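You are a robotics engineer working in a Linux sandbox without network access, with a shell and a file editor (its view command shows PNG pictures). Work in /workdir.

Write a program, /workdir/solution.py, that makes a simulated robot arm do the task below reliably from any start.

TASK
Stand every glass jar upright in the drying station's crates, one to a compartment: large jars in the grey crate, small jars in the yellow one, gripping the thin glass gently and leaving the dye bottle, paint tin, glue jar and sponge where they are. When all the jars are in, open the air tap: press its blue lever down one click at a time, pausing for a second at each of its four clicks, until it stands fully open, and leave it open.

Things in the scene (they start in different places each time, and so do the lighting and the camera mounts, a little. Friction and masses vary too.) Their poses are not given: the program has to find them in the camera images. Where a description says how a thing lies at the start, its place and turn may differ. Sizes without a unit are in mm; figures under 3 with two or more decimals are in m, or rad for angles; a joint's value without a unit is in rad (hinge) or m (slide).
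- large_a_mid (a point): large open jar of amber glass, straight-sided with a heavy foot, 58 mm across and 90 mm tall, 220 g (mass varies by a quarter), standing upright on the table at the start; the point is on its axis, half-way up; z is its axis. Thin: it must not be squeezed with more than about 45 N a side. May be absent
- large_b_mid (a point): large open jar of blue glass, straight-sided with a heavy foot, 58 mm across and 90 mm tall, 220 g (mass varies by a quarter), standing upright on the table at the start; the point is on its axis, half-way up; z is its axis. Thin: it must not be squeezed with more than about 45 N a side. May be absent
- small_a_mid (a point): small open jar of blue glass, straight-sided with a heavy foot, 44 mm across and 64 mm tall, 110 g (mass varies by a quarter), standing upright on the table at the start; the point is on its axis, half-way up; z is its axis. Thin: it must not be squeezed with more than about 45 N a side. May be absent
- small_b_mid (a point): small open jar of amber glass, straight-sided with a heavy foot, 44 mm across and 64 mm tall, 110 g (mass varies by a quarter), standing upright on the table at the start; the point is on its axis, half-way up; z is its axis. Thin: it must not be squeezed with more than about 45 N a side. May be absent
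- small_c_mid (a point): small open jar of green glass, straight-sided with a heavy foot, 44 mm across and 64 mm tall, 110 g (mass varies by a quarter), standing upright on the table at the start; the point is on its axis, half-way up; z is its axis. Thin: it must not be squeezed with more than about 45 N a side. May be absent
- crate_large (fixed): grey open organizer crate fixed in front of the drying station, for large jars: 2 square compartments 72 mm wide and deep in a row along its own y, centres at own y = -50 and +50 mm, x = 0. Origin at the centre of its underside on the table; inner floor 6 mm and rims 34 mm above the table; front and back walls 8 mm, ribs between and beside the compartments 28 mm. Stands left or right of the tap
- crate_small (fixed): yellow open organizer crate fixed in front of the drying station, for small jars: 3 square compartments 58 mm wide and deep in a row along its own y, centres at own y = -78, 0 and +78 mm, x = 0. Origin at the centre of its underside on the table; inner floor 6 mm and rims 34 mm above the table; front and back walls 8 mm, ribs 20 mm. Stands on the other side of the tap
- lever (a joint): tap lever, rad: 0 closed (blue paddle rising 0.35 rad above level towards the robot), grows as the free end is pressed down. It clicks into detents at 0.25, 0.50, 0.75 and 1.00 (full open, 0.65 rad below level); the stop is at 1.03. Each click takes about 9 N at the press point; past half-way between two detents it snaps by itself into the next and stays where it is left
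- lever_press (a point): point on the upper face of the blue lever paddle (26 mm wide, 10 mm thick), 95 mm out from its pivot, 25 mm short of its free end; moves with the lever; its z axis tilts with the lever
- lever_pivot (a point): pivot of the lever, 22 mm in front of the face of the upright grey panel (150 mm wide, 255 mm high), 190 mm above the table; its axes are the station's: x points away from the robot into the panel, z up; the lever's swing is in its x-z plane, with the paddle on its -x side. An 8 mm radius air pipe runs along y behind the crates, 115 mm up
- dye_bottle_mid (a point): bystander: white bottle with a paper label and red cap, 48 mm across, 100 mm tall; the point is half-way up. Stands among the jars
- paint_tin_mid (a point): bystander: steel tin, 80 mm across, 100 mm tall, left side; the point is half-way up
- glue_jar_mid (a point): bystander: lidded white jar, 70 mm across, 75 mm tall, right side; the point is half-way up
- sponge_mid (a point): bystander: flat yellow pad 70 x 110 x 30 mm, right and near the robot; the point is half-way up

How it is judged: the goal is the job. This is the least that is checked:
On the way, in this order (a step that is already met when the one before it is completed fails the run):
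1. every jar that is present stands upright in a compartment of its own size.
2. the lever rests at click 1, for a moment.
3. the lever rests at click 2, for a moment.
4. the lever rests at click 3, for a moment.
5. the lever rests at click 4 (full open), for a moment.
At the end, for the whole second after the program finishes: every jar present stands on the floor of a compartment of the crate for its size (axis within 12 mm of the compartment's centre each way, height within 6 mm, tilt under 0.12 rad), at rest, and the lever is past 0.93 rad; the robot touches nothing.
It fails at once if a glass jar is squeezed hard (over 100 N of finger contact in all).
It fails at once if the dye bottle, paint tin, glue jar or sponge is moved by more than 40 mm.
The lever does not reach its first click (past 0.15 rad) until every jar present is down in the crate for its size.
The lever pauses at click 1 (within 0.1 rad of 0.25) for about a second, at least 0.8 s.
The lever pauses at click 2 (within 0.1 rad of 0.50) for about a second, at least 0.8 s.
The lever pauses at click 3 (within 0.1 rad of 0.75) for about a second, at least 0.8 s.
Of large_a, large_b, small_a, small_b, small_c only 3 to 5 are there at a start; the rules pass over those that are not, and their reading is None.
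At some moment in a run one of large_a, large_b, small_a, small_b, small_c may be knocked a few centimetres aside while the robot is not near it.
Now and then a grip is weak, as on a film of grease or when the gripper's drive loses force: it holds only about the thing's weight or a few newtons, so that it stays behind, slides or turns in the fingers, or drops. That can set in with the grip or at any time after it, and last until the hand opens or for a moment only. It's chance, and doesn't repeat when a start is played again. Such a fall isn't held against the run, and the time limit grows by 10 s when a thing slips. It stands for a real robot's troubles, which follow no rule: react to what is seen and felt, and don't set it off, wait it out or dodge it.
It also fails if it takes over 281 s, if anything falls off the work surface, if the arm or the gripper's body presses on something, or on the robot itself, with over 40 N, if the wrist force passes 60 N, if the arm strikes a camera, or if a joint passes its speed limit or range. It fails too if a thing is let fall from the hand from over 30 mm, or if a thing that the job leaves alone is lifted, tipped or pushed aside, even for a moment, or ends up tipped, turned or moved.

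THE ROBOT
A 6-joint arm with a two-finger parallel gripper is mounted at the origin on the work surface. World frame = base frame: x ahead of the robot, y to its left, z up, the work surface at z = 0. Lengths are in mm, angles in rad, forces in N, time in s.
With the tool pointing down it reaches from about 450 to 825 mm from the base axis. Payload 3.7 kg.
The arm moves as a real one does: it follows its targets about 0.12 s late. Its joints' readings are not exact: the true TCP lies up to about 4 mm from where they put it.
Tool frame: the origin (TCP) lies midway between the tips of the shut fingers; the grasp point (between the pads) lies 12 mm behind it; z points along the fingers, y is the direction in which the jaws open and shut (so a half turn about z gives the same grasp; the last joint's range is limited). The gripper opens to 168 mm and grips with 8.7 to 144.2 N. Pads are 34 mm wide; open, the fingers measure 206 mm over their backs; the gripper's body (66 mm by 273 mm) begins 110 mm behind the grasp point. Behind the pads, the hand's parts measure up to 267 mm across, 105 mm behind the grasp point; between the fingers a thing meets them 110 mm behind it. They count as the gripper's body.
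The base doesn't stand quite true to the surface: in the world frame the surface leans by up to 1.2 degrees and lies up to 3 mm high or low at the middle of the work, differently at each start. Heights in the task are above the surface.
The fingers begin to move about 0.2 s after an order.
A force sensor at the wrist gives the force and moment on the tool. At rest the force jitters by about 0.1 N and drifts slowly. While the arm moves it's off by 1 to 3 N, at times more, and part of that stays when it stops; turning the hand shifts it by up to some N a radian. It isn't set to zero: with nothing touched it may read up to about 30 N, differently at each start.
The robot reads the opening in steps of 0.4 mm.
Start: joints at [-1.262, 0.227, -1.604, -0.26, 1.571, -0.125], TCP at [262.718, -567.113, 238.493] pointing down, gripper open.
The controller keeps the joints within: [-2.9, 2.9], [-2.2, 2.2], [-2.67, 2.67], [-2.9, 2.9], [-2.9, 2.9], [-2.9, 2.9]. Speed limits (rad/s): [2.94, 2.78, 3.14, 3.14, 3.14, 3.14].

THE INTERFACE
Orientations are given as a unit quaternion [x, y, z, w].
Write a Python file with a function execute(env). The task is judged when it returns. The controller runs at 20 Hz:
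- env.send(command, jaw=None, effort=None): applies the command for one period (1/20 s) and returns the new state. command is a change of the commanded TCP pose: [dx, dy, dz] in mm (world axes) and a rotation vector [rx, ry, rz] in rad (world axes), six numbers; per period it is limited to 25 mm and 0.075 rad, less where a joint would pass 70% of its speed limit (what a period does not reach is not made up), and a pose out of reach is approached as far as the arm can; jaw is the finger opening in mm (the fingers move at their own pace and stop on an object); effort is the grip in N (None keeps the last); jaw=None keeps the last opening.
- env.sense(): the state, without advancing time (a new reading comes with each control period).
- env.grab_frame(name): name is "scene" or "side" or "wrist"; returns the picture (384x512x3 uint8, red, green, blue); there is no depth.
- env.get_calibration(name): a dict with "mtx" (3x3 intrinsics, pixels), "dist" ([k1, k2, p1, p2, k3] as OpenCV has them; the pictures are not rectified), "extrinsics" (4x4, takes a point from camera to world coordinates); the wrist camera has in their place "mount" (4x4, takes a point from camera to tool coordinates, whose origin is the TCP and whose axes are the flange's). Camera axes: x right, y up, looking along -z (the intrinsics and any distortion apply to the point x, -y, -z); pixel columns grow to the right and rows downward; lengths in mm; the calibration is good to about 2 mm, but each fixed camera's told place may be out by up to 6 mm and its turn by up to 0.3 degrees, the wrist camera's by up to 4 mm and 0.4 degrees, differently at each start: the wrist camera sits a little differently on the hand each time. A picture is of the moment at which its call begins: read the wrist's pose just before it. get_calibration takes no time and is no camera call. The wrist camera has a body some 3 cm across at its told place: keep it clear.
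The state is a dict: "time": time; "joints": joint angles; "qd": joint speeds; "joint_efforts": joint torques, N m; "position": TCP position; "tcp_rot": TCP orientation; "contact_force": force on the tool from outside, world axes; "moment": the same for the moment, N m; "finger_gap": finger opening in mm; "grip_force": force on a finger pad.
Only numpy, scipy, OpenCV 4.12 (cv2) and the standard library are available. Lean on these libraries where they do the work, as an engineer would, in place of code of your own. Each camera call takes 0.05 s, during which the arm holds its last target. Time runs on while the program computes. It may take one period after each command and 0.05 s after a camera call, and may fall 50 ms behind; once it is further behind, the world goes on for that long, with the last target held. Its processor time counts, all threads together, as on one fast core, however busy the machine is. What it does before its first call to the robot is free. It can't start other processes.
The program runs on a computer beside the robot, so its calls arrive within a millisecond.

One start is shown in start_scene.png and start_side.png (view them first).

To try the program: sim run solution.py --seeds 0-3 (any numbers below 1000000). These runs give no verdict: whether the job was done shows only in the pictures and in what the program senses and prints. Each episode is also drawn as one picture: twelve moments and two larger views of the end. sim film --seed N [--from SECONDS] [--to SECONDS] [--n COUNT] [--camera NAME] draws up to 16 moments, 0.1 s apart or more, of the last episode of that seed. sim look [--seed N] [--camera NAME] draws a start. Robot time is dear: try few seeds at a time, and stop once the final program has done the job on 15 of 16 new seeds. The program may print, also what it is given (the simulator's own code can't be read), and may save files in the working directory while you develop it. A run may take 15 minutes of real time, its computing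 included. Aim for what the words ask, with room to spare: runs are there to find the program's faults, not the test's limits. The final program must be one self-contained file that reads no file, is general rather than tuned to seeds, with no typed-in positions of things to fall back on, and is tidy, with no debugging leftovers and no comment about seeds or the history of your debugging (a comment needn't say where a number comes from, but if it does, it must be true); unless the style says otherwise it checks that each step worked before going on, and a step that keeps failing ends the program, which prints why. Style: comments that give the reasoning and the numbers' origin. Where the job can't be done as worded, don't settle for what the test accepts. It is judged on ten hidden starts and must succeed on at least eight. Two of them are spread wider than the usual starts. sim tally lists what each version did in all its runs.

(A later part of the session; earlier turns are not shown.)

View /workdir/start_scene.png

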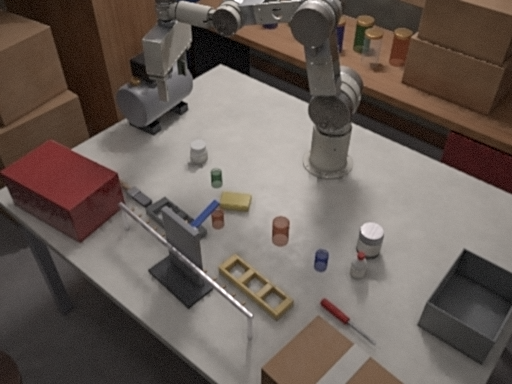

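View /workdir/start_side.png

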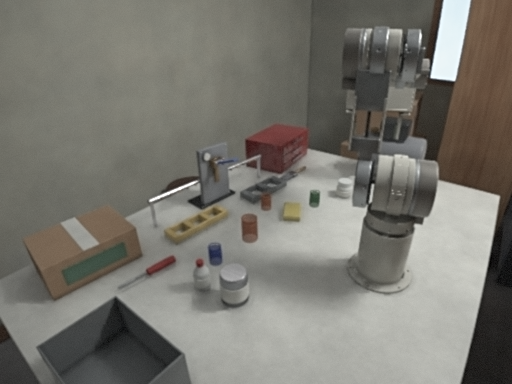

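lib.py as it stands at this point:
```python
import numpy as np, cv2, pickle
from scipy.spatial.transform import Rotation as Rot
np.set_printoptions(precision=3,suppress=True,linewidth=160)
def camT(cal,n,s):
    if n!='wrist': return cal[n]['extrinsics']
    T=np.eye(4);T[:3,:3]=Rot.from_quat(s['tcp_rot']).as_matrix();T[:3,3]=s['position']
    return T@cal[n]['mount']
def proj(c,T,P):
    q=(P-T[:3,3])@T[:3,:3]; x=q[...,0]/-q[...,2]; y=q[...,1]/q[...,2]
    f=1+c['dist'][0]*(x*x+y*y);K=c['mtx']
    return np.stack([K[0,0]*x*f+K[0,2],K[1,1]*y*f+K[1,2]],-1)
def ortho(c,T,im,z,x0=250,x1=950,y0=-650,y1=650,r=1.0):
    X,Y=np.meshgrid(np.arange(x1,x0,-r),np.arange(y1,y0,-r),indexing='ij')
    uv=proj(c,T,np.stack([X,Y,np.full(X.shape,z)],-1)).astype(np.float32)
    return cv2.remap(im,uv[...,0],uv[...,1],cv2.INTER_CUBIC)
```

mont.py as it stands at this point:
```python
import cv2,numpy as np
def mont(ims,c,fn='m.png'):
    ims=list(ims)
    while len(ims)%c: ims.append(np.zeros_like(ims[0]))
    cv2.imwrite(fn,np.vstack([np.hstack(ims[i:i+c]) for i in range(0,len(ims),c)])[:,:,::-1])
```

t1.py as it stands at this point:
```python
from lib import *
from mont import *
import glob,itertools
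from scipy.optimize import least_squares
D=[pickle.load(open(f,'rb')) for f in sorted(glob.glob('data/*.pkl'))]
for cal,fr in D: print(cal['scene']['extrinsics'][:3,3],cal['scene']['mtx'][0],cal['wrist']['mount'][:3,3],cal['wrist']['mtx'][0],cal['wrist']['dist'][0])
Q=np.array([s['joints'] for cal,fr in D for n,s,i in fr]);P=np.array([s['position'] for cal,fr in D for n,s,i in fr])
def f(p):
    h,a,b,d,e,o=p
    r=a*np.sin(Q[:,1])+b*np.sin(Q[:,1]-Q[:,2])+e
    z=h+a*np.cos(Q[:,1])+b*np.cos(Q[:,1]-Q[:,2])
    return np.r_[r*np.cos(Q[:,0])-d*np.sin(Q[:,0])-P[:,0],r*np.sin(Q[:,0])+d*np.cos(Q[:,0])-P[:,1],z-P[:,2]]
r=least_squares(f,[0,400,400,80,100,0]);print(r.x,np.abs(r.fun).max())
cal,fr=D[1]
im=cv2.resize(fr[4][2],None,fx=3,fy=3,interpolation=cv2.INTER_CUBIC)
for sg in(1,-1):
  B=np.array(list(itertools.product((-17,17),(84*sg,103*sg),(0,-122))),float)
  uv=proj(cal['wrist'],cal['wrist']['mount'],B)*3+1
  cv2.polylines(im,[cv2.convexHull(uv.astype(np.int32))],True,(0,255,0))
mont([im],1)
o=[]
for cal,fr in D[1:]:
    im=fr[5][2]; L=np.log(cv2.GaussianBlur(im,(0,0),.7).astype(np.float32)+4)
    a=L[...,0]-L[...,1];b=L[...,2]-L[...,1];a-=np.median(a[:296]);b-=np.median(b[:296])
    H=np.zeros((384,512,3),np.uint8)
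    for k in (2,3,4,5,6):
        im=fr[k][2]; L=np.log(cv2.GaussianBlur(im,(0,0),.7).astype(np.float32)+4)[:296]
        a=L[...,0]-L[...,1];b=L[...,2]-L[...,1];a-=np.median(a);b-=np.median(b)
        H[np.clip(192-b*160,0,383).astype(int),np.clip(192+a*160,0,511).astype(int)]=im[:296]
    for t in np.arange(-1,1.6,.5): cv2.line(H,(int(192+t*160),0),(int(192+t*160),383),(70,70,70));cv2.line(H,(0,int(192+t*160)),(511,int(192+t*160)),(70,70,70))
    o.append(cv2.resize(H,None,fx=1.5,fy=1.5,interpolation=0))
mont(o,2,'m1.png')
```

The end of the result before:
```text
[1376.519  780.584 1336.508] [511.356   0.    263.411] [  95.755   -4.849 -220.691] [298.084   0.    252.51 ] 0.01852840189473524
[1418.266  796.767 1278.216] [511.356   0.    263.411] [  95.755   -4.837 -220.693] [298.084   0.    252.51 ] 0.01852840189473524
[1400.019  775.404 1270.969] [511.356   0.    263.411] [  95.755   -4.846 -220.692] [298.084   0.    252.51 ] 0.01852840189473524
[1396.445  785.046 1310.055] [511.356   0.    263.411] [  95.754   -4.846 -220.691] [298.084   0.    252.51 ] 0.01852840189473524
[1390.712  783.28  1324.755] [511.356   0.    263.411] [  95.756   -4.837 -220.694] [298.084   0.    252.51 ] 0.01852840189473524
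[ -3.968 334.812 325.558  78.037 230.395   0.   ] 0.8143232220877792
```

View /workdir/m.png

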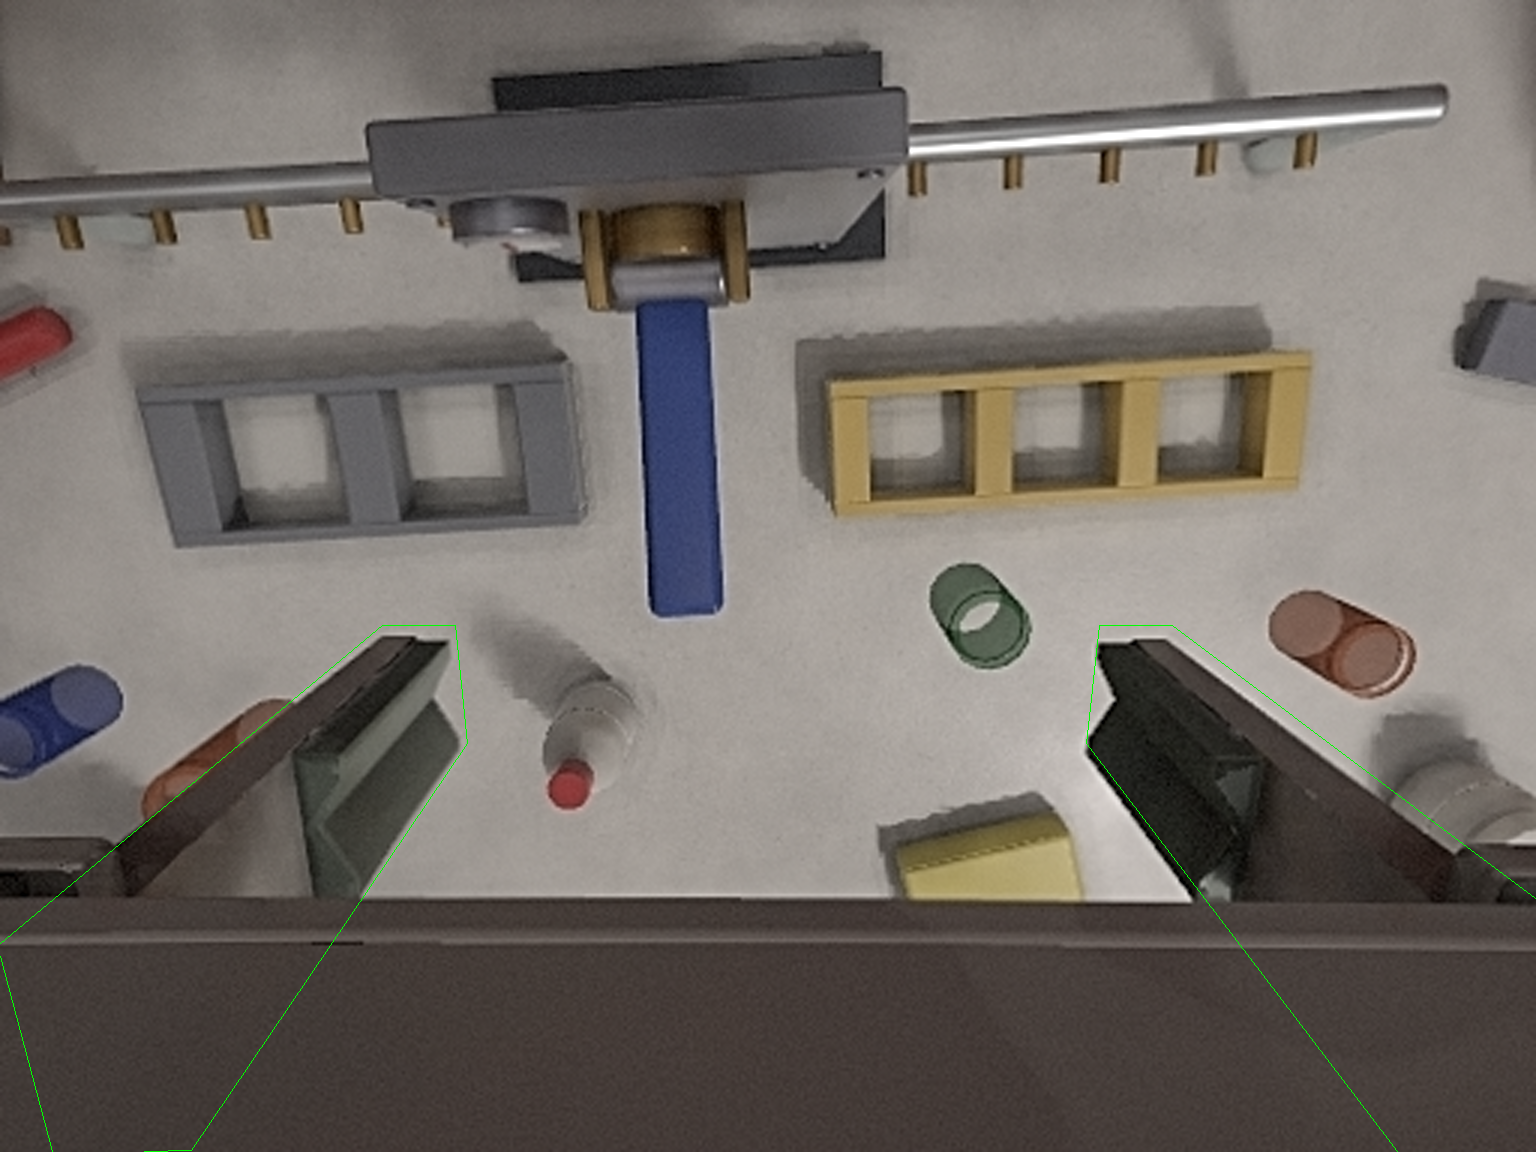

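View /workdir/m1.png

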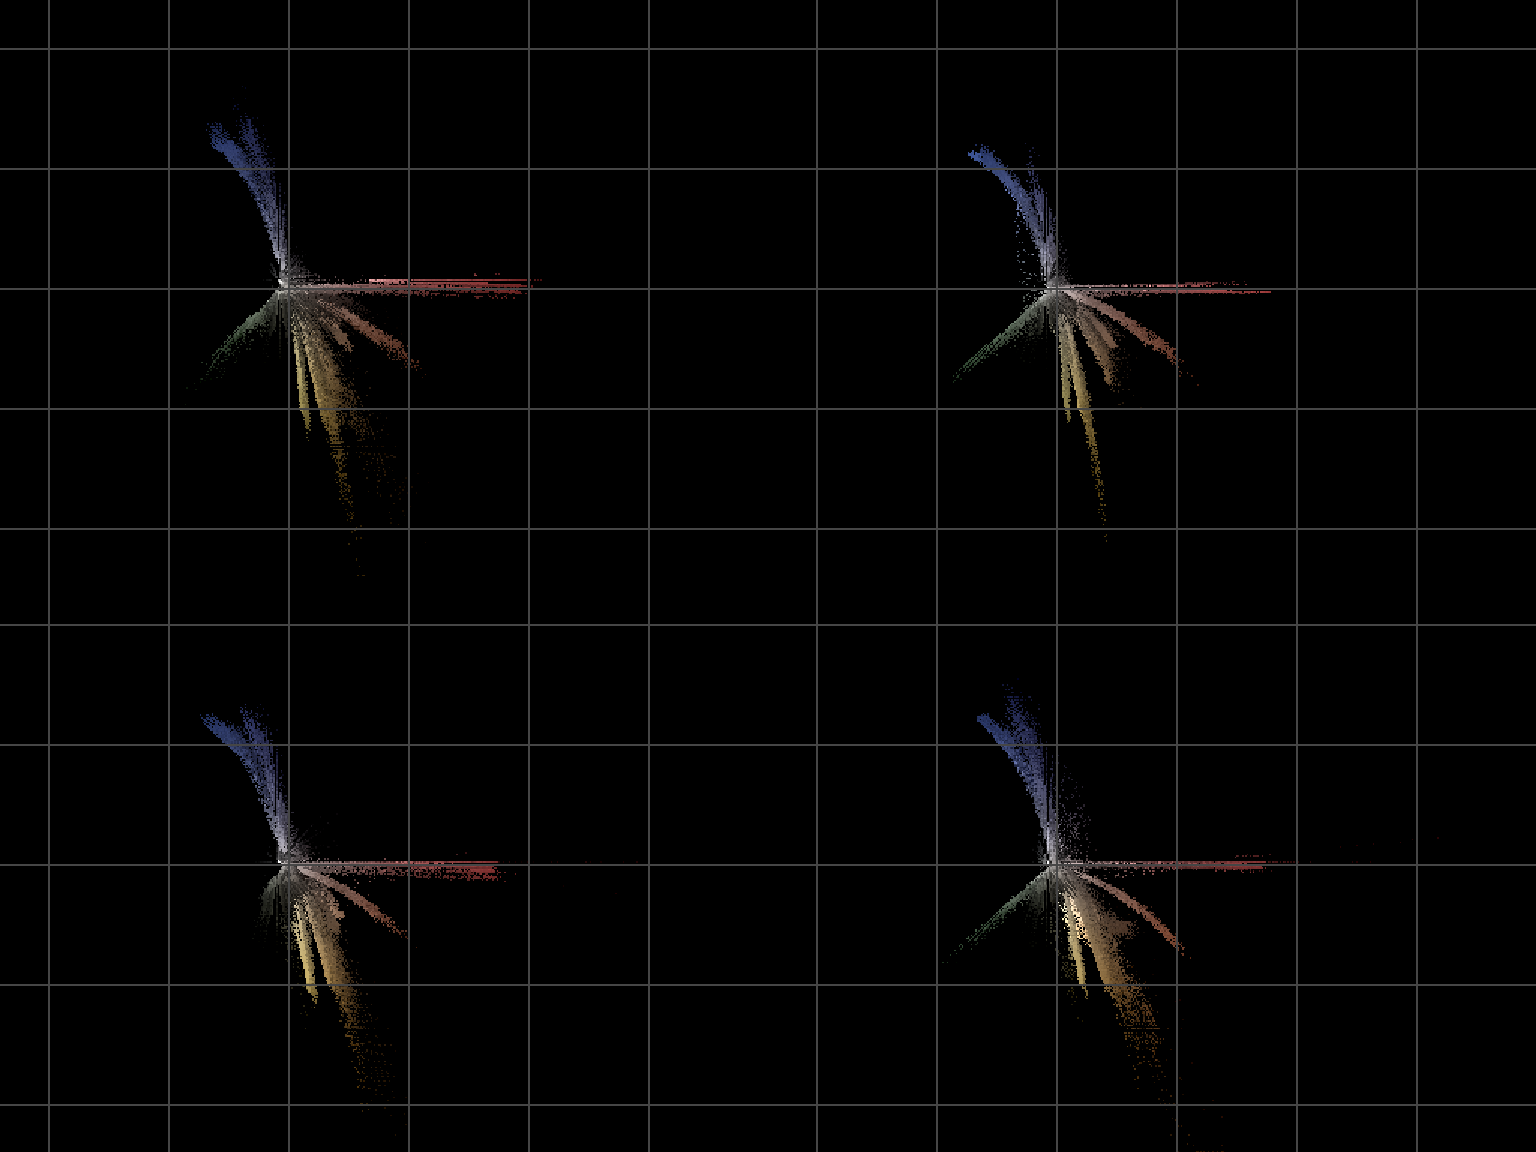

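```bash
cd /workdir; cat > t2.py <<'E'
from lib import *
cal,fr=pickle.load(open('data/s3907.pkl','rb'))
def hit(k,uv,z):
    T=camT(cal,'wrist',fr[k][1]);c=cal['wrist'];p=cv2.undistortPoints(np.array([[uv]],float),c['mtx'],c['dist'])[0,0]
    d=T[:3,:3]@[p[0],-p[1],-1];return T[:3,3]+d*(z-T[2,3])/d[2]
print(hit(11,(388,120),0),[hit(11,(452,130),z) for z in(120,150,180)])
print(hit(9,(126,120),0),[hit(9,(92,122),z) for z in(100,130,160)])
E
python3 t2.py
cat > part1.py <<'E'
"""Stand the glass jars in the drying station's crates, then open the air tap.

All measuring is done with the wrist camera.  A survey fits the known shapes of
the crates, lever and jars to their edges, and in the same fit corrects the
camera's mount and finds the lean of the table.  From then on everything is in
the table's frame (z = 0 on the surface), in mm and rad.  A hand pose is
(x, y, z, yaw) of the TCP with the fingers pointing down; yaw is the heading of
the tool's x axis, which is the side the camera is on.
"""
import itertools
from dataclasses import dataclass

import cv2
import numpy as np
from scipy import ndimage, sparse
from scipy.optimize import least_squares
from scipy.sparse.csgraph import dijkstra
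from scipy.spatial.transform import Rotation

# ---- Sizes from the task's description ---------------------------------------
PERIOD = 0.05
FLOOR, RIM, WALL = 6.0, 34.0, 8.0            # crates
PIVOT_HEIGHT, PRESS_RADIUS = 190.0, 95.0     # lever
PADDLE_LENGTH, PADDLE_HALF_WIDTH, PADDLE_HALF_THICK = 120.0, 13.0, 5.0
PADDLE_RISE = 0.35                           # above level when the tap is shut
CLICKS = (0.25, 0.50, 0.75, 1.00)
FULL_GAP, PAD_HALF_WIDTH, FINGER_THICK = 168.0, 17.0, 19.0


@dataclass(frozen=True)
class Kind:
    """A size of jar and the crate that takes it."""
    name: str
    radius: float
    height: float
    cell: float       # width of a compartment
    rib: float
    centres: tuple    # of the compartments along the crate's y

    @property
    def crate_half(self):
        return self.cell / 2 + WALL, self.centres[-1] + self.cell / 2 + self.rib


LARGE = Kind("large", 29.0, 90.0, 72.0, 28.0, (-50.0, 50.0))
SMALL = Kind("small", 22.0, 64.0, 58.0, 20.0, (-78.0, 0.0, 78.0))

# Hue bands in degrees of atan2(log(B/G), log(R/G)), the table taken as neutral.
# Read off wrist pictures: red things lie at 0, amber glass at -30, wood and
# cardboard at -45 to -60, the yellow crate at -72, green glass at -140, blue
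# glass at 105 and the lever at 117.
HUES = {"amber": (-44, -13), "green": (-165, -120), "blue": (85, 135),
        "yellow": (-92, -62), "red": (-12, 12)}
GLASS = ("amber", "green", "blue")

# The maps cover what the arm can reach in front of it, plus the hand's overhang.
CELL = 2.5
MAP_X, MAP_Y = np.arange(150, 950, CELL), np.arange(-750, 750, CELL)


class Failure(Exception):
    """A step keeps failing, so the job cannot be finished."""


# ---- Geometry ----------------------------------------------------------------
def rigid(position, rotation=Rotation.identity()):
    matrix = np.eye(4)
    matrix[:3, :3], matrix[:3, 3] = rotation.as_matrix(), position
    return matrix


def planar(x, y, yaw, z=0.0):
    c, s = np.cos(yaw), np.sin(yaw)
    return np.array([[c, -s, 0, x], [s, c, 0, y], [0, 0, 1, z], [0, 0, 0, 1]])


def apply(matrix, points):
    return np.asarray(points, float) @ matrix[:3, :3].T + matrix[:3, 3]


def project(matrix, points):
    image = np.asarray(points, float) @ matrix[:, :3].T + matrix[:, 3]
    return image[..., :2] / image[..., 2:]


def box(xs, ys, zs):
    return np.array(list(itertools.product(xs, ys, zs)), float)


def cylinder(radius, height, count=32):
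    turn = np.linspace(0, 2 * np.pi, count, endpoint=False)
    ring = radius * np.c_[np.cos(turn), np.sin(turn)]
    return np.vstack([np.c_[ring, np.full(count, z)] for z in (0.0, height)])


def rectangle(half_x, half_y, y=0.0, z=0.0):
    return np.array([[-half_x, y - half_y, z], [half_x, y - half_y, z],
                     [half_x, y + half_y, z], [-half_x, y + half_y, z]])


def paddle_frame(angle):
    """Station frame <- paddle frame; the paddle lies along its own -x."""
    return rigid([0, 0, PIVOT_HEIGHT], Rotation.from_euler("y", PADDLE_RISE - angle))


def cell_of(points):
    """Map (column, row) of table points, as OpenCV's drawing calls want them."""
    points = np.asarray(points, float)
    return np.rint(np.stack([points[..., 1] - MAP_Y[0], points[..., 0] - MAP_X[0]], -1) / CELL).astype(np.int32)


def peak_of(score):
    row, column = np.unravel_index(np.argmax(score), score.shape)
    return np.array([MAP_X[row], MAP_Y[column]]), float(score[row, column])


def distance_from(point):
    return np.hypot(MAP_X[:, None] - point[0], MAP_Y - point[1])


# ---- Pictures ----------------------------------------------------------------
class Optics:
    """The wrist camera's model, and where the table lies in the world."""

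    # Expected size of each correction: mount shift and turn, table height and
    # lean (all about half the task's bounds), and focal length.
    SPREAD = np.array([2.5] * 3 + [0.004] * 3 + [2.0, 0.012, 0.012, 0.004])

    def __init__(self, calibration):
        self.mtx = np.array(calibration["mtx"], float)
        # The told axes have y up and look along -z; OpenCV's are turned over.
        self.told_mount = np.array(calibration["mount"], float) @ np.diag([1, -1, -1, 1])
        self.rectify = cv2.initUndistortRectifyMap(
            self.mtx, np.array(calibration["dist"], float), None, self.mtx, (512, 384), cv2.CV_32FC1)
        self.correct(np.zeros(len(self.SPREAD)))

    def correct(self, values):
        self.values = np.array(values)
        mount = self.told_mount @ rigid(values[:3], Rotation.from_rotvec(values[3:6]))
        mtx = self.mtx.copy()
        mtx[:2, :2] *= 1 + values[9]
        self.from_tool = mtx @ np.linalg.inv(mount)[:3]
        # The table leans about the middle of the work, some 600 mm out.
        self.table = (rigid([600, 0, values[6]], Rotation.from_rotvec([values[7], values[8], 0]))
                      @ rigid([-600, 0, 0]))


class View:
    """One rectified wrist picture, with the hand's pose at the time."""

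    def __init__(self, optics, picture, tool, gap):
        self.optics, self.world_to_tool = optics, np.linalg.inv(tool)
        self.rgb = cv2.remap(picture, *optics.rectify, cv2.INTER_LINEAR).astype(np.float32)
        # The hand hides everything below row 300 (seen in the pictures), and the
        # fingers and their slides hide a little more.
        clear = np.zeros((384, 512), np.uint8)
        clear[4:294, 5:-5] = 1
        for side in (-1, 1):
            finger = box((-20, 20), side * (gap / 2 + np.array([-3, FINGER_THICK + 4])), (3, -110))
            cv2.fillConvexPoly(clear, cv2.convexHull(project(optics.from_tool, finger).astype(np.int32)), 0)
        clear[274:, :50] = clear[274:, -36:] = 0
        self.clear = clear.astype(np.float32)
        # Ratios of the channels do not change in shadow.  Most near-neutral
        # pixels are table, so their median is the colour of the light.
        level = np.log(cv2.GaussianBlur(self.rgb, (0, 0), 0.6) + 6)
        chroma = level[..., ::2] - level[..., 1:2]
        some = chroma[::4, ::4][clear[::4, ::4] > 0]
        chroma -= np.median(some[np.abs(some).max(1) < 0.2], 0)
        self.saturation = np.hypot(chroma[..., 0], chroma[..., 1])
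        self.hue = np.degrees(np.arctan2(chroma[..., 1], chroma[..., 0]))
        self.tints = {}

    @property
    def matrix(self):
        """Table -> pixels, with the latest corrections."""
        return self.optics.from_tool @ self.world_to_tool @ self.optics.table

    def tint(self, colour):
        """0..1 for each pixel: how surely it has this colour."""
        if colour not in self.tints:
            low, high = HUES[colour]
            strength = np.clip((self.saturation - 0.06) / 0.12, 0, 1)
            self.tints[colour] = strength * ((self.hue > low) & (self.hue < high))
        return self.tints[colour]

    def on_map(self, layer, height):
        """A per-pixel layer laid on the map, as if all it shows were at this height."""
        cells = np.array([[0, CELL, MAP_X[0]], [CELL, 0, MAP_Y[0]], [0, 0, height], [0, 0, 1]])
        return cv2.warpPerspective(layer, self.matrix @ cells, (len(MAP_Y), len(MAP_X)),
                                   flags=cv2.INTER_LINEAR | cv2.WARP_INVERSE_MAP)


def sample(layer, pixels):
    pixels = pixels.astype(np.float32)
    return cv2.remap(layer, pixels[..., 0], pixels[..., 1], cv2.INTER_LINEAR)


def pooled(views, layer_of, heights):
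    """Mean of a layer over the views that see each map cell, and how many do."""
    total = sum(view.on_map(layer_of(view) * view.clear, z) for view in views for z in heights)
    count = sum(view.on_map(view.clear, z) for view in views for z in heights)
    return total / np.maximum(count, 0.5), count / len(heights)


def edge_field(views, height):
    """Edge directions on the map at one height, averaged over the views.

    Edges that really lie at this height add up, and all others smear out.  The
    angle is doubled, so it does not matter which side of an edge is brighter.
    """
    total, count = 0, 0
    for view in views:
        level = view.on_map(np.log(view.rgb.mean(2) + 10), height)
        seen = cv2.erode(view.on_map(view.clear, height), np.ones((3, 3)))
        slope = cv2.Sobel(level, cv2.CV_32F, 0, 1) + 1j * cv2.Sobel(level, cv2.CV_32F, 1, 0)
        # Steps of over about 5 % in brightness all count alike.
        total = total + seen * slope ** 2 / (np.abs(slope) ** 2 + 0.2 ** 2)
        count = count + seen
    return total / np.maximum(count, 2)


def match_outline(field, loops):
    """For each map cell, 0..1: how well closed outlines centred there lie on edges."""
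    reach = int(max(np.abs(loop[:, :2]).max() for loop in loops) / CELL) + 2
    kernel = np.zeros((2 * reach + 1,) * 2, complex)
    for loop in loops:
        for start, end in zip(loop[:, :2], np.roll(loop[:, :2], -1, 0)):
            steps = max(2, int(np.linalg.norm(end - start)))
            cells = np.rint(np.linspace(start, end, steps, endpoint=False) / CELL).astype(int) + reach
            np.add.at(kernel, tuple(cells.T), -np.exp(2j * np.arctan2(*(end - start)[::-1])))
    kernel /= np.abs(kernel).sum()
    return sum(cv2.filter2D(np.float32(part(field)), -1, np.float32(part(kernel)))
               for part in (np.real, np.imag))


# ---- Fitting known shapes to edges -------------------------------------------
class Shape:
    """Something of known size whose pose, a short vector, is fitted to edges."""

    colour = None     # if set, its outline is where this colour ends

    def __init__(self, pose):
        self.pose = np.array(pose, float)

    def frame(self, pose):
        return planar(*pose)

    def lines(self, matrix):
        """Starts and ends of the edges on show, in its own frame: by default the silhouette."""
        hull = cv2.convexHull(np.float32(project(matrix, self.corners)), returnPoints=False).ravel()
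        return self.corners[hull], self.corners[np.roll(hull, -1)]

    def edges(self, view, reach):
        """Look across each expected edge, up to `reach` pixels, for the real one.

        Returns points on the shape, the edge's normal in the picture at each,
        where the edge was found, and how many points were looked at.
        """
        matrix = view.matrix @ self.frame(self.pose)
        start, end = self.lines(matrix)
        counts = np.ceil(np.linalg.norm(end - start, axis=1) / 6).astype(int)
        line = np.repeat(np.arange(len(start)), counts)
        share = (np.arange(len(line)) - (np.cumsum(counts) - counts)[line] + 0.5) / counts[line]
        points = start[line] + share[:, None] * (end - start)[line]
        along = (project(matrix, end) - project(matrix, start))[line]
        outward = along[:, ::-1] * [1, -1] / (np.linalg.norm(along, axis=1, keepdims=True) + 1e-9)
        pixels = project(matrix, points)
        offsets = np.arange(-reach - 1, reach + 1.1, 0.5)
        probes = pixels[:, None] + offsets[:, None] * outward[:, None]
        seen = sample(view.clear, probes).min(1) > 0.99
        if self.colour:
            profile = sample(view.tint(self.colour), probes)
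            step, least = profile[:, :-2] - profile[:, 2:], 0.25
        else:
            profile = sample(view.rgb, probes)
            step, least = np.linalg.norm(profile[:, :-2] - profile[:, 2:], axis=2), 8.0
        # Take the clear step that is strongest, favouring those near the model.
        centre, offsets = step[:, 1:-1], offsets[2:-2]
        peaks = (centre >= step[:, :-2]) & (centre > step[:, 2:]) & (centre > least)
        best = np.argmax(peaks * np.sqrt(np.abs(centre)) * np.exp(-(offsets / reach) ** 2), 1)
        rows = np.flatnonzero(seen & peaks.any(1))
        before, top, after = (step[rows, best[rows] + k] for k in range(3))
        shift = offsets[best[rows]] + 0.25 * (before - after) / (before - 2 * top + after)
        return points[rows], outward[rows], pixels[rows] + shift[:, None] * outward[rows], seen.sum()

    def support(self, views):
        """The share of the visible outline that lies on an edge, and the number of points seen."""
        found = [self.edges(view, 1.5) for view in views]
        seen = sum(item[3] for item in found)
        return sum(len(item[0]) for item in found) / max(seen, 1), seen


class Jar(Shape):
    """An upright jar on the table: pose (x, y)."""

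    def __init__(self, kind, colour, pose, foot=0.0):
        super().__init__(pose)
        self.kind, self.colour, self.foot = kind, colour, foot
        self.corners = cylinder(kind.radius, kind.height)

    def frame(self, pose):
        return planar(pose[0], pose[1], 0.0, self.foot)

    def __str__(self):
        return f"{self.kind.name} {self.colour} jar"


class Crate(Shape):
    """The top face of a crate: pose (x, y, yaw)."""

    def __init__(self, kind, pose):
        super().__init__(pose)
        self.kind = kind
        self.loops = [rectangle(*kind.crate_half, z=RIM)]
        self.loops += [rectangle(kind.cell / 2, kind.cell / 2, y, RIM) for y in kind.centres]

    def lines(self, matrix):
        return np.vstack(self.loops), np.vstack([np.roll(loop, -1, 0) for loop in self.loops])

    def compartments(self):
        return apply(self.frame(self.pose), [[0, y, 0] for y in self.kind.centres])[:, :2]


class Lever(Shape):
    """The blue paddle at a given angle: pose (x, y, yaw) of the station at the pivot."""

    colour = "blue"
    corners = box((-PADDLE_LENGTH, 0), (-PADDLE_HALF_WIDTH, PADDLE_HALF_WIDTH),
                  (-PADDLE_HALF_THICK, PADDLE_HALF_THICK))

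    def __init__(self, pose, angle=0.0):
        super().__init__(pose)
        self.angle = angle

    def frame(self, pose):
        return planar(*pose) @ paddle_frame(self.angle)

    def lines(self, matrix):
        # The hub hides the paddle's root, so edges stop 20 mm short of the pivot.
        start, end = super().lines(matrix)
        free = np.minimum(start[:, 0], end[:, 0]) < 0
        return (np.minimum(ends[free], [-20, np.inf, np.inf]) for ends in (start, end))


def fit(shapes, views, reaches=(6, 3, 2), optics=None):
    """Move the shapes onto their edges; given the optics, correct those as well."""
    splits = np.cumsum([len(shape.pose) for shape in shapes])
    for reach in reaches:
        matches = [(i, j, shape.edges(view, reach)) for i, shape in enumerate(shapes)
                   for j, view in enumerate(views)]
        matches = [match for match in matches if len(match[2][0]) > 3]
        if not matches:
            return
        start = np.concatenate([shape.pose for shape in shapes] + ([optics.values] if optics else []))

        def residuals(values):
            *poses, corrections = np.split(values, splits)
            # A faint pull to the start keeps a half-seen shape from wandering.
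            parts = [0.02 * (values - start)]
            if optics:
                optics.correct(corrections)
                parts.append(corrections / Optics.SPREAD)
            frames = [shape.frame(pose) for shape, pose in zip(shapes, poses)]
            matrices = [view.matrix for view in views]
            for i, j, (points, outward, found, _) in matches:
                parts.append(((project(matrices[j] @ frames[i], points) - found) * outward).sum(1))
            return np.concatenate(parts)

        solved = least_squares(residuals, start, loss="soft_l1", f_scale=0.5, x_scale="jac",
                               ftol=1e-4, max_nfev=15).x
        *poses, corrections = np.split(solved, splits)
        for shape, pose in zip(shapes, poses):
            shape.pose = pose
        if optics:
            optics.correct(corrections)


# ---- Finding things ----------------------------------------------------------
def find_crate(kind, field, allowed):
    """The best match of the crate's top face; the station faces the robot, roughly."""
    loops = Crate(kind, np.zeros(3)).loops
    best, pose = 0.0, None
    for yaw in np.radians(np.arange(-30, 31, 2.5)):
        turned = [apply(planar(0, 0, yaw), loop) for loop in loops]
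        place, score = peak_of(match_outline(field, turned) * allowed)
        if score > best:
            best, pose = score, [*place, yaw]
    if best < 0.2:
        raise Failure(f"the crate for {kind.name} jars is not to be seen")
    return Crate(kind, pose)


def find_lever(views, yaw):
    """The shut paddle is the one blue strip on which the views agree at its height."""
    middle = apply(paddle_frame(0.0), [-PADDLE_LENGTH / 2 - 5, 0, PADDLE_HALF_THICK])
    blue, count = pooled(views, lambda view: view.tint("blue"), [middle[2]])
    strip = np.zeros((61, 61), np.float32)
    corners = apply(planar(0, 0, yaw), rectangle(55, PADDLE_HALF_WIDTH))[:, 1::-1]
    cv2.fillConvexPoly(strip, np.int32(np.rint(corners / CELL + 30)), 1)
    place, score = peak_of(cv2.filter2D(blue * (count > 1.5), -1, strip / strip.sum()))
    if score < 0.5:
        raise Failure("the tap's lever is not to be seen")
    return Lever([*(place - middle[0] * np.array([np.cos(yaw), np.sin(yaw)])), yaw])


def find_jars(views, allowed):
    """Upright jars whose axes stand on the allowed map cells.

    Every point of a jar's wall is tinted in every view, which proposes places
    and sizes; the jar's outline must then be found on the tint's edge.
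    """
    found = []
    for colour in GLASS:
        wall = pooled(views, lambda view: view.tint(colour), (10, 35, 58))[0]
        for kind in (LARGE, SMALL):
            ring = np.zeros((31, 31), np.float32)
            cv2.circle(ring, (15, 15), round((kind.radius - 2) / CELL), 1)
            score = cv2.filter2D(wall, -1, ring / ring.sum()) * allowed
            for _ in range(4):
                place, value = peak_of(score)
                if value < 0.4:
                    break
                score[distance_from(place) < 1.5 * kind.radius] = 0
                jar = Jar(kind, colour, place)
                fit([jar], views)
                support, seen = jar.support(views)
                if DEBUG: print('   cand', jar, jar.pose, round(value,2), round(support,2), seen)
                if support > 0.55 and seen > 20:
                    found.append((support, jar))
    jars = []
    for _, jar in sorted(found, key=lambda item: -item[0]):
        if all(np.linalg.norm(jar.pose - other.pose) > 40 for other in jars):
            jars.append(jar)
    return jars

DEBUG=False
E
cat > t3.py <<'E'
from part1 import *
import part1,pickle,glob,time
from mont import *
part1.DEBUG=True
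np.set_printoptions(precision=3,suppress=True,linewidth=160)
def draw(v,shapes):
    im=cv2.resize(v.rgb.astype(np.uint8),None,fx=2,fy=2,interpolation=cv2.INTER_CUBIC)[:620].copy()
    for s in shapes:
        M=v.matrix@s.frame(s.pose);a,b=s.lines(M)
        for p,q in zip(project(M,a),project(M,b)): cv2.line(im,np.int32((p*2+.5)*8),np.int32((q*2+.5)*8),(0,255,0),1,cv2.LINE_AA,3)
    return im
if __name__=='__main__':
  for k,f in enumerate(sorted(glob.glob('data/*.pkl'))):
    cal,fr=pickle.load(open(f,'rb'));o=Optics(cal['wrist']);t=time.time()
    V=[View(o,im,rigid(s['position'],Rotation.from_quat(s['tcp_rot'])),s['finger_gap']) for n,s,im in fr if n=='wrist']
    print(f,time.time()-t)
    A=V[:5] if k else V[1:6]
    F=edge_field(A,RIM)
    cs=find_crate(SMALL,F,1); cl=find_crate(LARGE,F,distance_from(cs.pose)>200)
    lv=find_lever(A,cs.pose[2]);print(cs.pose,cl.pose,lv.pose,time.time()-t)
    fit([cs,cl,lv],V,(8,5,3,2),o);print(o.values,time.time()-t)
    J=find_jars(A,1);print(time.time()-t)
    S=[cs,cl,lv]+J
    fit(S,V,(3,2,1.5),o);print(o.values,time.time()-t)
    print([ (str(j),j.pose,np.hypot(*j.pose).round()) for j in J])
    print(lv.pose,[(apply(np.linalg.inv(planar(*lv.pose)),[*c.pose[:2],0]),c.pose[2]-lv.pose[2]) for c in (cs,cl)],[round(s.support(V)[0],2) for s in S])
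    out=[]
    for v in V:
        for c in (cs,cl):
            d=Crate(c.kind,c.pose)
            if d.support([v])[1]>120: fit([d],[v],(2,2));out.append((d.pose-c.pose)[:2].round(1).tolist())
    print(out)
    mont([draw(V[i],S) for i in (1,2,6,10)],2,f'm{k}.png')
E
OMP_NUM_THREADS=1 python3 t3.py
```

```text
[ 668.814 -420.116    0.   ] [array([ 662.338, -449.892,  120.   ]), array([ 664.925, -430.33 ,  150.   ]), array([ 667.512, -410.768,  180.   ])]
[668.76  414.689  -0.   ] [array([671.277, 418.512, 100.   ]), array([673.043, 402.727, 130.   ]), array([674.808, 386.942, 160.   ])]
data/old0.pkl 0.09787654876708984
[637.5   205.     -0.087] [ 597.5   -172.5     -0.087] [694.119  -0.172  -0.087] 1.0325839519500732
[-1.14   0.09  -0.03   0.011  0.004  0.01   0.008  0.01  -0.004  0.004] 1.2743587493896484
   cand large amber jar [ 479.091 -141.108] 0.98 0.96 131
   cand large amber jar [708.613 479.507] 0.87 0.46 61
   cand large amber jar [704.291 428.623] 0.74 0.55 119
   cand large amber jar [712.239 508.81 ] 0.59 0.61 38
   cand small amber jar [459.984 106.809] 1.0 1.0 131
   cand small amber jar [717.472 464.928] 0.94 0.1 60
   cand small amber jar [ 487.826 -140.743] 0.94 0.47 111
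   cand small amber jar [703.607 498.45 ] 0.93 0.44 50
   cand large green jar [420.931  13.281] 0.55 0.28 172
   cand small green jar [431.049  14.995] 0.97 1.0 171
   cand large blue jar [364.314 322.906] 0.99 1.0 96
   cand large blue jar [ 477.301 -214.059] 0.55 0.32 123
   cand large blue jar [318.997 290.105] 0.5 0.09 109
   cand small blue jar [ 484.649 -220.106] 0.97 1.0 110
   cand small blue jar [369.827 317.441] 0.95 0.5 86
   cand small blue jar [344.128 319.067] 0.76 0.52 85
   cand small blue jar [394.352 339.566] 0.53 0.13 75
1.5414316654205322
[-1.391 -0.212 -0.99   0.01   0.005  0.01  -0.423  0.012  0.008  0.007] 1.8962147235870361
[('small amber jar', array([460.028, 106.982]), np.float64(472.0)), ('small green jar', array([430.619,  15.202]), np.float64(431.0)), ('large blue jar', array([365.012, 323.635]), np.float64(488.0)), ('small blue jar', array([ 484.564, -220.008]), np.float64(532.0)), ('large amber jar', array([ 478.817, -140.897]), np.float64(499.0)), ('large amber jar', array([712.067, 510.947]), np.float64(876.0))]
[697.83    0.863  -0.095] [(array([-74.639, 198.355,   0.   ]), np.float64(-0.002570602876886069)), (array([ -79.699, -184.601,    0.   ]), np.float64(-0.0016970112779737395))] [np.float64(0.97), np.float64(0.97), np.float64(0.85), np.float64(1.0), np.float64(0.94), np.float64(1.0), np.float64(1.0), np.float64(0.98), np.float64(0.16)]
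[[-0.2, -0.1], [-0.3, 0.4], [-0.1, 0.3], [0.0, 0.2], [-0.1, 0.2], [-0.0, -0.1], [-0.4, 0.2], [-0.0, 0.1], [0.3, -0.7], [-0.1, -0.4], [0.3, -0.8], [-0.1, 0.1], [-0.2, -0.2], [0.5, 1.0], [0.3, 0.0], [0.2, 0.7]]
data/s2050.pkl 0.0872950553894043
[ 570.    -160.       0.044] [560.    217.5     0.044] [646.788  35.089   0.044] 0.9966788291931152
[ 1.549 -1.008 -9.211  0.004 -0.002  0.002 -1.038 -0.002  0.005  0.019] 1.2266058921813965
   cand large amber jar [378.016 306.534] 0.98 1.0 121
   cand large amber jar [ 448.238 -323.029] 0.56 0.34 163
   cand large amber jar [703.012 431.027] 0.48 0.82 28
   cand large amber jar [332.845 312.091] 0.44 0.11 106
   cand small amber jar [ 455.107 -327.092] 0.95 1.0 162
   cand small amber jar [384.014 310.982] 0.87 0.43 108
   cand small amber jar [686.175 428.533] 0.76 0.57 35
   cand small amber jar [357.586 321.019] 0.58 0.21 101
   cand large green jar [ 462.926 -118.09 ] 0.53 0.31 124
   cand small green jar [ 472.269 -120.191] 0.92 1.0 108
   cand large blue jar [ 353.307 -279.288] 0.98 1.0 124
   cand large blue jar [399.049 424.95 ] 0.55 0.35 160
   cand large blue jar [ 340.548 -279.228] 0.45 0.28 124
   cand large blue jar [ 352.996 -276.904] 0.44 0.84 124
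   cand small blue jar [ 359.583 -283.853] 0.94 0.44 108
   cand small blue jar [407.987 423.87 ] 0.93 1.0 146
   cand small blue jar [ 334.554 -271.521] 0.66 0.24 108
   cand small blue jar [ 350.768 -256.438] 0.63 0.13 108
1.5080046653747559
[ 1.55  -0.369 -6.155  0.004 -0.002  0.002 -1.076 -0.002  0.022  0.012] 1.895904779434204
[('large amber jar', array([376.808, 307.355]), np.float64(486.0)), ('small amber jar', array([ 454.565, -326.866]), np.float64(560.0)), ('small green jar', array([ 471.379, -120.407]), np.float64(487.0)), ('large blue jar', array([ 352.356, -280.419]), np.float64(450.0)), ('small blue jar', array([407.596, 423.459]), np.float64(588.0)), ('large amber jar', array([701.709, 431.313]), np.float64(824.0))]
[645.796  34.595   0.059] [(array([ -85.055, -192.239,    0.   ]), np.float64(-0.0009224637644906428)), (array([-73.241, 189.342,   0.   ]), np.float64(-0.0003531257004648833))] [np.float64(0.95), np.float64(0.96), np.float64(0.7), np.float64(1.0), np.float64(0.52), np.float64(0.99), np.float64(1.0), np.float64(1.0), np.float64(0.47)]
[[0.1, 0.6], [-0.1, 0.4], [-0.0, 0.1], [-0.2, 0.1], [0.1, -0.8], [-0.1, -0.3], [0.3, -0.4], [-0.3, 0.1], [0.2, 0.1], [-0.0, -1.3], [0.2, -0.2], [-0.2, -0.1], [-0.3, 0.2], [0.0, 0.2], [-0.5, -0.1], [0.4, 0.0]]
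data/s3907.pkl 0.08110737800598145
[575.    210.      0.087] [ 617.5   -175.       0.087] [676.619  27.672   0.087] 1.0042343139648438
[ 2.979 -1.157 -8.921  0.004  0.001  0.009 -0.829 -0.002  0.019  0.015] 1.3077423572540283
   cand large amber jar [451.493 303.799] 0.95 1.0 163
   cand large amber jar [552.77  436.271] 0.54 0.33 141
   cand large amber jar [429.32  349.911] 0.46 0.1 185
   cand large amber jar [702.189 430.527] 0.41 0.88 26
   cand small amber jar [546.661 431.097] 0.93 1.0 127
   cand small amber jar [456.563 308.203] 0.83 0.38 162
   cand small amber jar [464.618 291.286] 0.66 0.23 162
   cand small amber jar [688.213 427.309] 0.57 0.56 36
   cand large green jar [513.305  -2.682] 0.43 0.46 136
   cand small green jar [520.251  -8.448] 0.71 0.8 123
   cand large blue jar [ 468.232 -470.677] 0.93 1.0 136
   cand large blue jar [ 459.894 -276.807] 0.55 0.39 144
   cand small blue jar [ 465.49  -282.721] 0.95 1.0 142
   cand small blue jar [ 465.66  -463.067] 0.72 0.48 122
   cand small blue jar [ 467.925 -490.598] 0.59 0.22 108
1.552950382232666
[ 2.796 -0.456 -8.281  0.005  0.001  0.008 -1.141 -0.002  0.029  0.014] 1.9448997974395752
[('large amber jar', array([450.335, 304.201]), np.float64(543.0)), ('small amber jar', array([545.654, 431.909]), np.float64(696.0)), ('large blue jar', array([ 467.726, -470.367]), np.float64(663.0)), ('small blue jar', array([ 464.852, -283.06 ]), np.float64(544.0)), ('large amber jar', array([700.21 , 431.001]), np.float64(822.0)), ('small green jar', array([520.022,  -8.013]), np.float64(520.0))]
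[679.259  22.769   0.089] [(array([-82.907, 190.708,   0.   ]), np.float64(0.00025120228525854493)), (array([ -79.04 , -198.383,    0.   ]), np.float64(0.0010590714107614752))] [np.float64(0.97), np.float64(0.93), np.float64(0.71), np.float64(1.0), np.float64(1.0), np.float64(1.0), np.float64(1.0), np.float64(0.33), np.float64(0.84)]
[[0.6, 0.8], [-0.5, 0.2], [-0.1, -0.0], [-0.2, 0.1], [-0.2, -0.1], [0.2, -0.4], [-0.3, 0.2], [0.2, -0.1], [0.0, -0.2], [0.2, -0.9], [-0.0, -0.1], [0.0, -0.1], [0.2, 0.2], [-0.6, -0.4], [0.4, -0.1]]
data/s5870.pkl 0.08330941200256348
[ 560.    -197.5     -0.044] [572.5 192.5   0. ] [641.788  -2.589  -0.044] 1.0878512859344482
[-1.222 -1.042 -5.588  0.005  0.001  0.008 -1.107  0.005  0.007  0.02 ] 1.3997504711151123
   cand large amber jar [459.96  -92.315] 0.98 1.0 124
   cand large amber jar [552.625 426.896] 0.55 0.35 143
   cand large amber jar [440.993 -54.191] 0.43 0.14 111
   cand small amber jar [546.893 421.807] 0.96 1.0 130
   cand small amber jar [467.423 -94.17 ] 0.9 0.43 108
   cand small amber jar [441.227 -93.023] 0.6 0.25 108
   cand small amber jar [442.479 -82.281] 0.6 0.25 108
   cand large blue jar [451.084 320.115] 0.96 1.0 174
   cand large blue jar [504.357   4.856] 0.57 0.15 103
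   cand large blue jar [429.705 364.963] 0.46 0.11 180
   cand small blue jar [495.234  -3.747] 0.99 0.73 56
   cand small blue jar [455.414 325.103] 0.83 0.36 162
   cand small blue jar [464.717 307.364] 0.66 0.23 162
   cand small blue jar [428.608 341.204] 0.55 0.22 160
1.6708829402923584
[-1.236 -0.742 -4.594  0.005  0.001  0.008 -1.109  0.006  0.026  0.017] 1.9610846042633057
[('large amber jar', array([459.1  , -92.304]), np.float64(468.0)), ('small amber jar', array([545.832, 422.12 ]), np.float64(690.0)), ('large blue jar', array([449.694, 320.396]), np.float64(552.0)), ('small blue jar', array([494.764,  -4.503]), np.float64(495.0))]
[642.432  -0.937  -0.025] [(array([ -77.619, -197.856,    0.   ]), np.float64(-0.0008064898669784201)), (array([-72.569, 192.85 ,   0.   ]), np.float64(-0.0018631392364554453))] [np.float64(0.96), np.float64(0.94), np.float64(0.73), np.float64(1.0), np.float64(1.0), np.float64(1.0), np.float64(0.37)]
[[0.3, 0.8], [-0.2, 0.4], [-0.1, 0.0], [-0.1, 0.2], [0.1, -0.4], [-0.3, -0.2], [0.2, -0.2], [-0.1, -0.1], [0.1, 0.1], [-0.0, -1.1], [0.2, -0.3], [-0.2, -0.2], [-0.2, 0.0], [0.1, 0.3], [-0.3, -0.2], [0.3, -0.2]]
data/s8616.pkl 0.07469320297241211
[542.5   165.     -0.087] [ 510.    -215.      -0.087] [631.619 -40.172  -0.087] 1.017786979675293
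[ 2.572 -1.256 -6.731  0.005 -0.007  0.003 -1.22   0.013 -0.009  0.015] 1.3651328086853027
   cand large amber jar [ 429.138 -413.582] 0.55 0.35 163
   cand small amber jar [ 438.494 -412.592] 0.93 1.0 148
   cand small amber jar [687.126 425.363] 0.48 0.46 35
   cand small amber jar [ 454.418 -380.105] 0.42 0.17 162
   cand small amber jar [ 421.444 -444.398] 0.41 0.16 135
   cand large green jar [362.744 314.556] 0.56 0.34 113
   cand small green jar [370.603 319.806] 0.94 1.0 108
   cand large blue jar [422.95 149.56] 0.99 1.0 104
   cand large blue jar [530.05  -32.838] 0.72 0.41 162
   cand large blue jar [379.112 113.961] 0.41 0.08 142
   cand small blue jar [427.474 144.676] 0.95 0.37 98
   cand small blue jar [537.448 -24.694] 0.95 0.85 163
   cand small blue jar [512.828 -52.178] 0.66 0.12 139
   cand small blue jar [415.418 130.853] 0.59 0.25 108
1.6038615703582764
[-0.173 -2.405 -7.059  0.003 -0.003  0.003 -0.95   0.014  0.007  0.012] 1.9684481620788574
[('small amber jar', array([ 438.715, -412.912]), np.float64(602.0)), ('small green jar', array([369.554, 321.595]), np.float64(490.0)), ('large blue jar', array([422.824, 150.691]), np.float64(449.0)), ('small blue jar', array([537.649, -24.061]), np.float64(538.0))]
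[610.198 -34.494  -0.088] [(array([-79.293, 195.142,   0.   ]), np.float64(0.00500689223122959)), (array([ -81.698, -189.139,    0.   ]), np.float64(0.006714603074757172))] [np.float64(0.98), np.float64(0.95), np.float64(0.72), np.float64(1.0), np.float64(1.0), np.float64(1.0), np.float64(0.87)]
[[0.1, 0.7], [-0.4, 0.8], [0.1, -0.2], [-0.3, -0.2], [-0.2, 0.5], [0.1, -0.1], [0.1, -0.1], [-0.1, 0.3], [0.2, -0.2], [0.1, -0.2], [-0.1, -0.3], [-0.0, 0.7], [0.2, 0.3], [0.3, 0.3], [-0.3, -0.6], [0.3, -0.5]]
```

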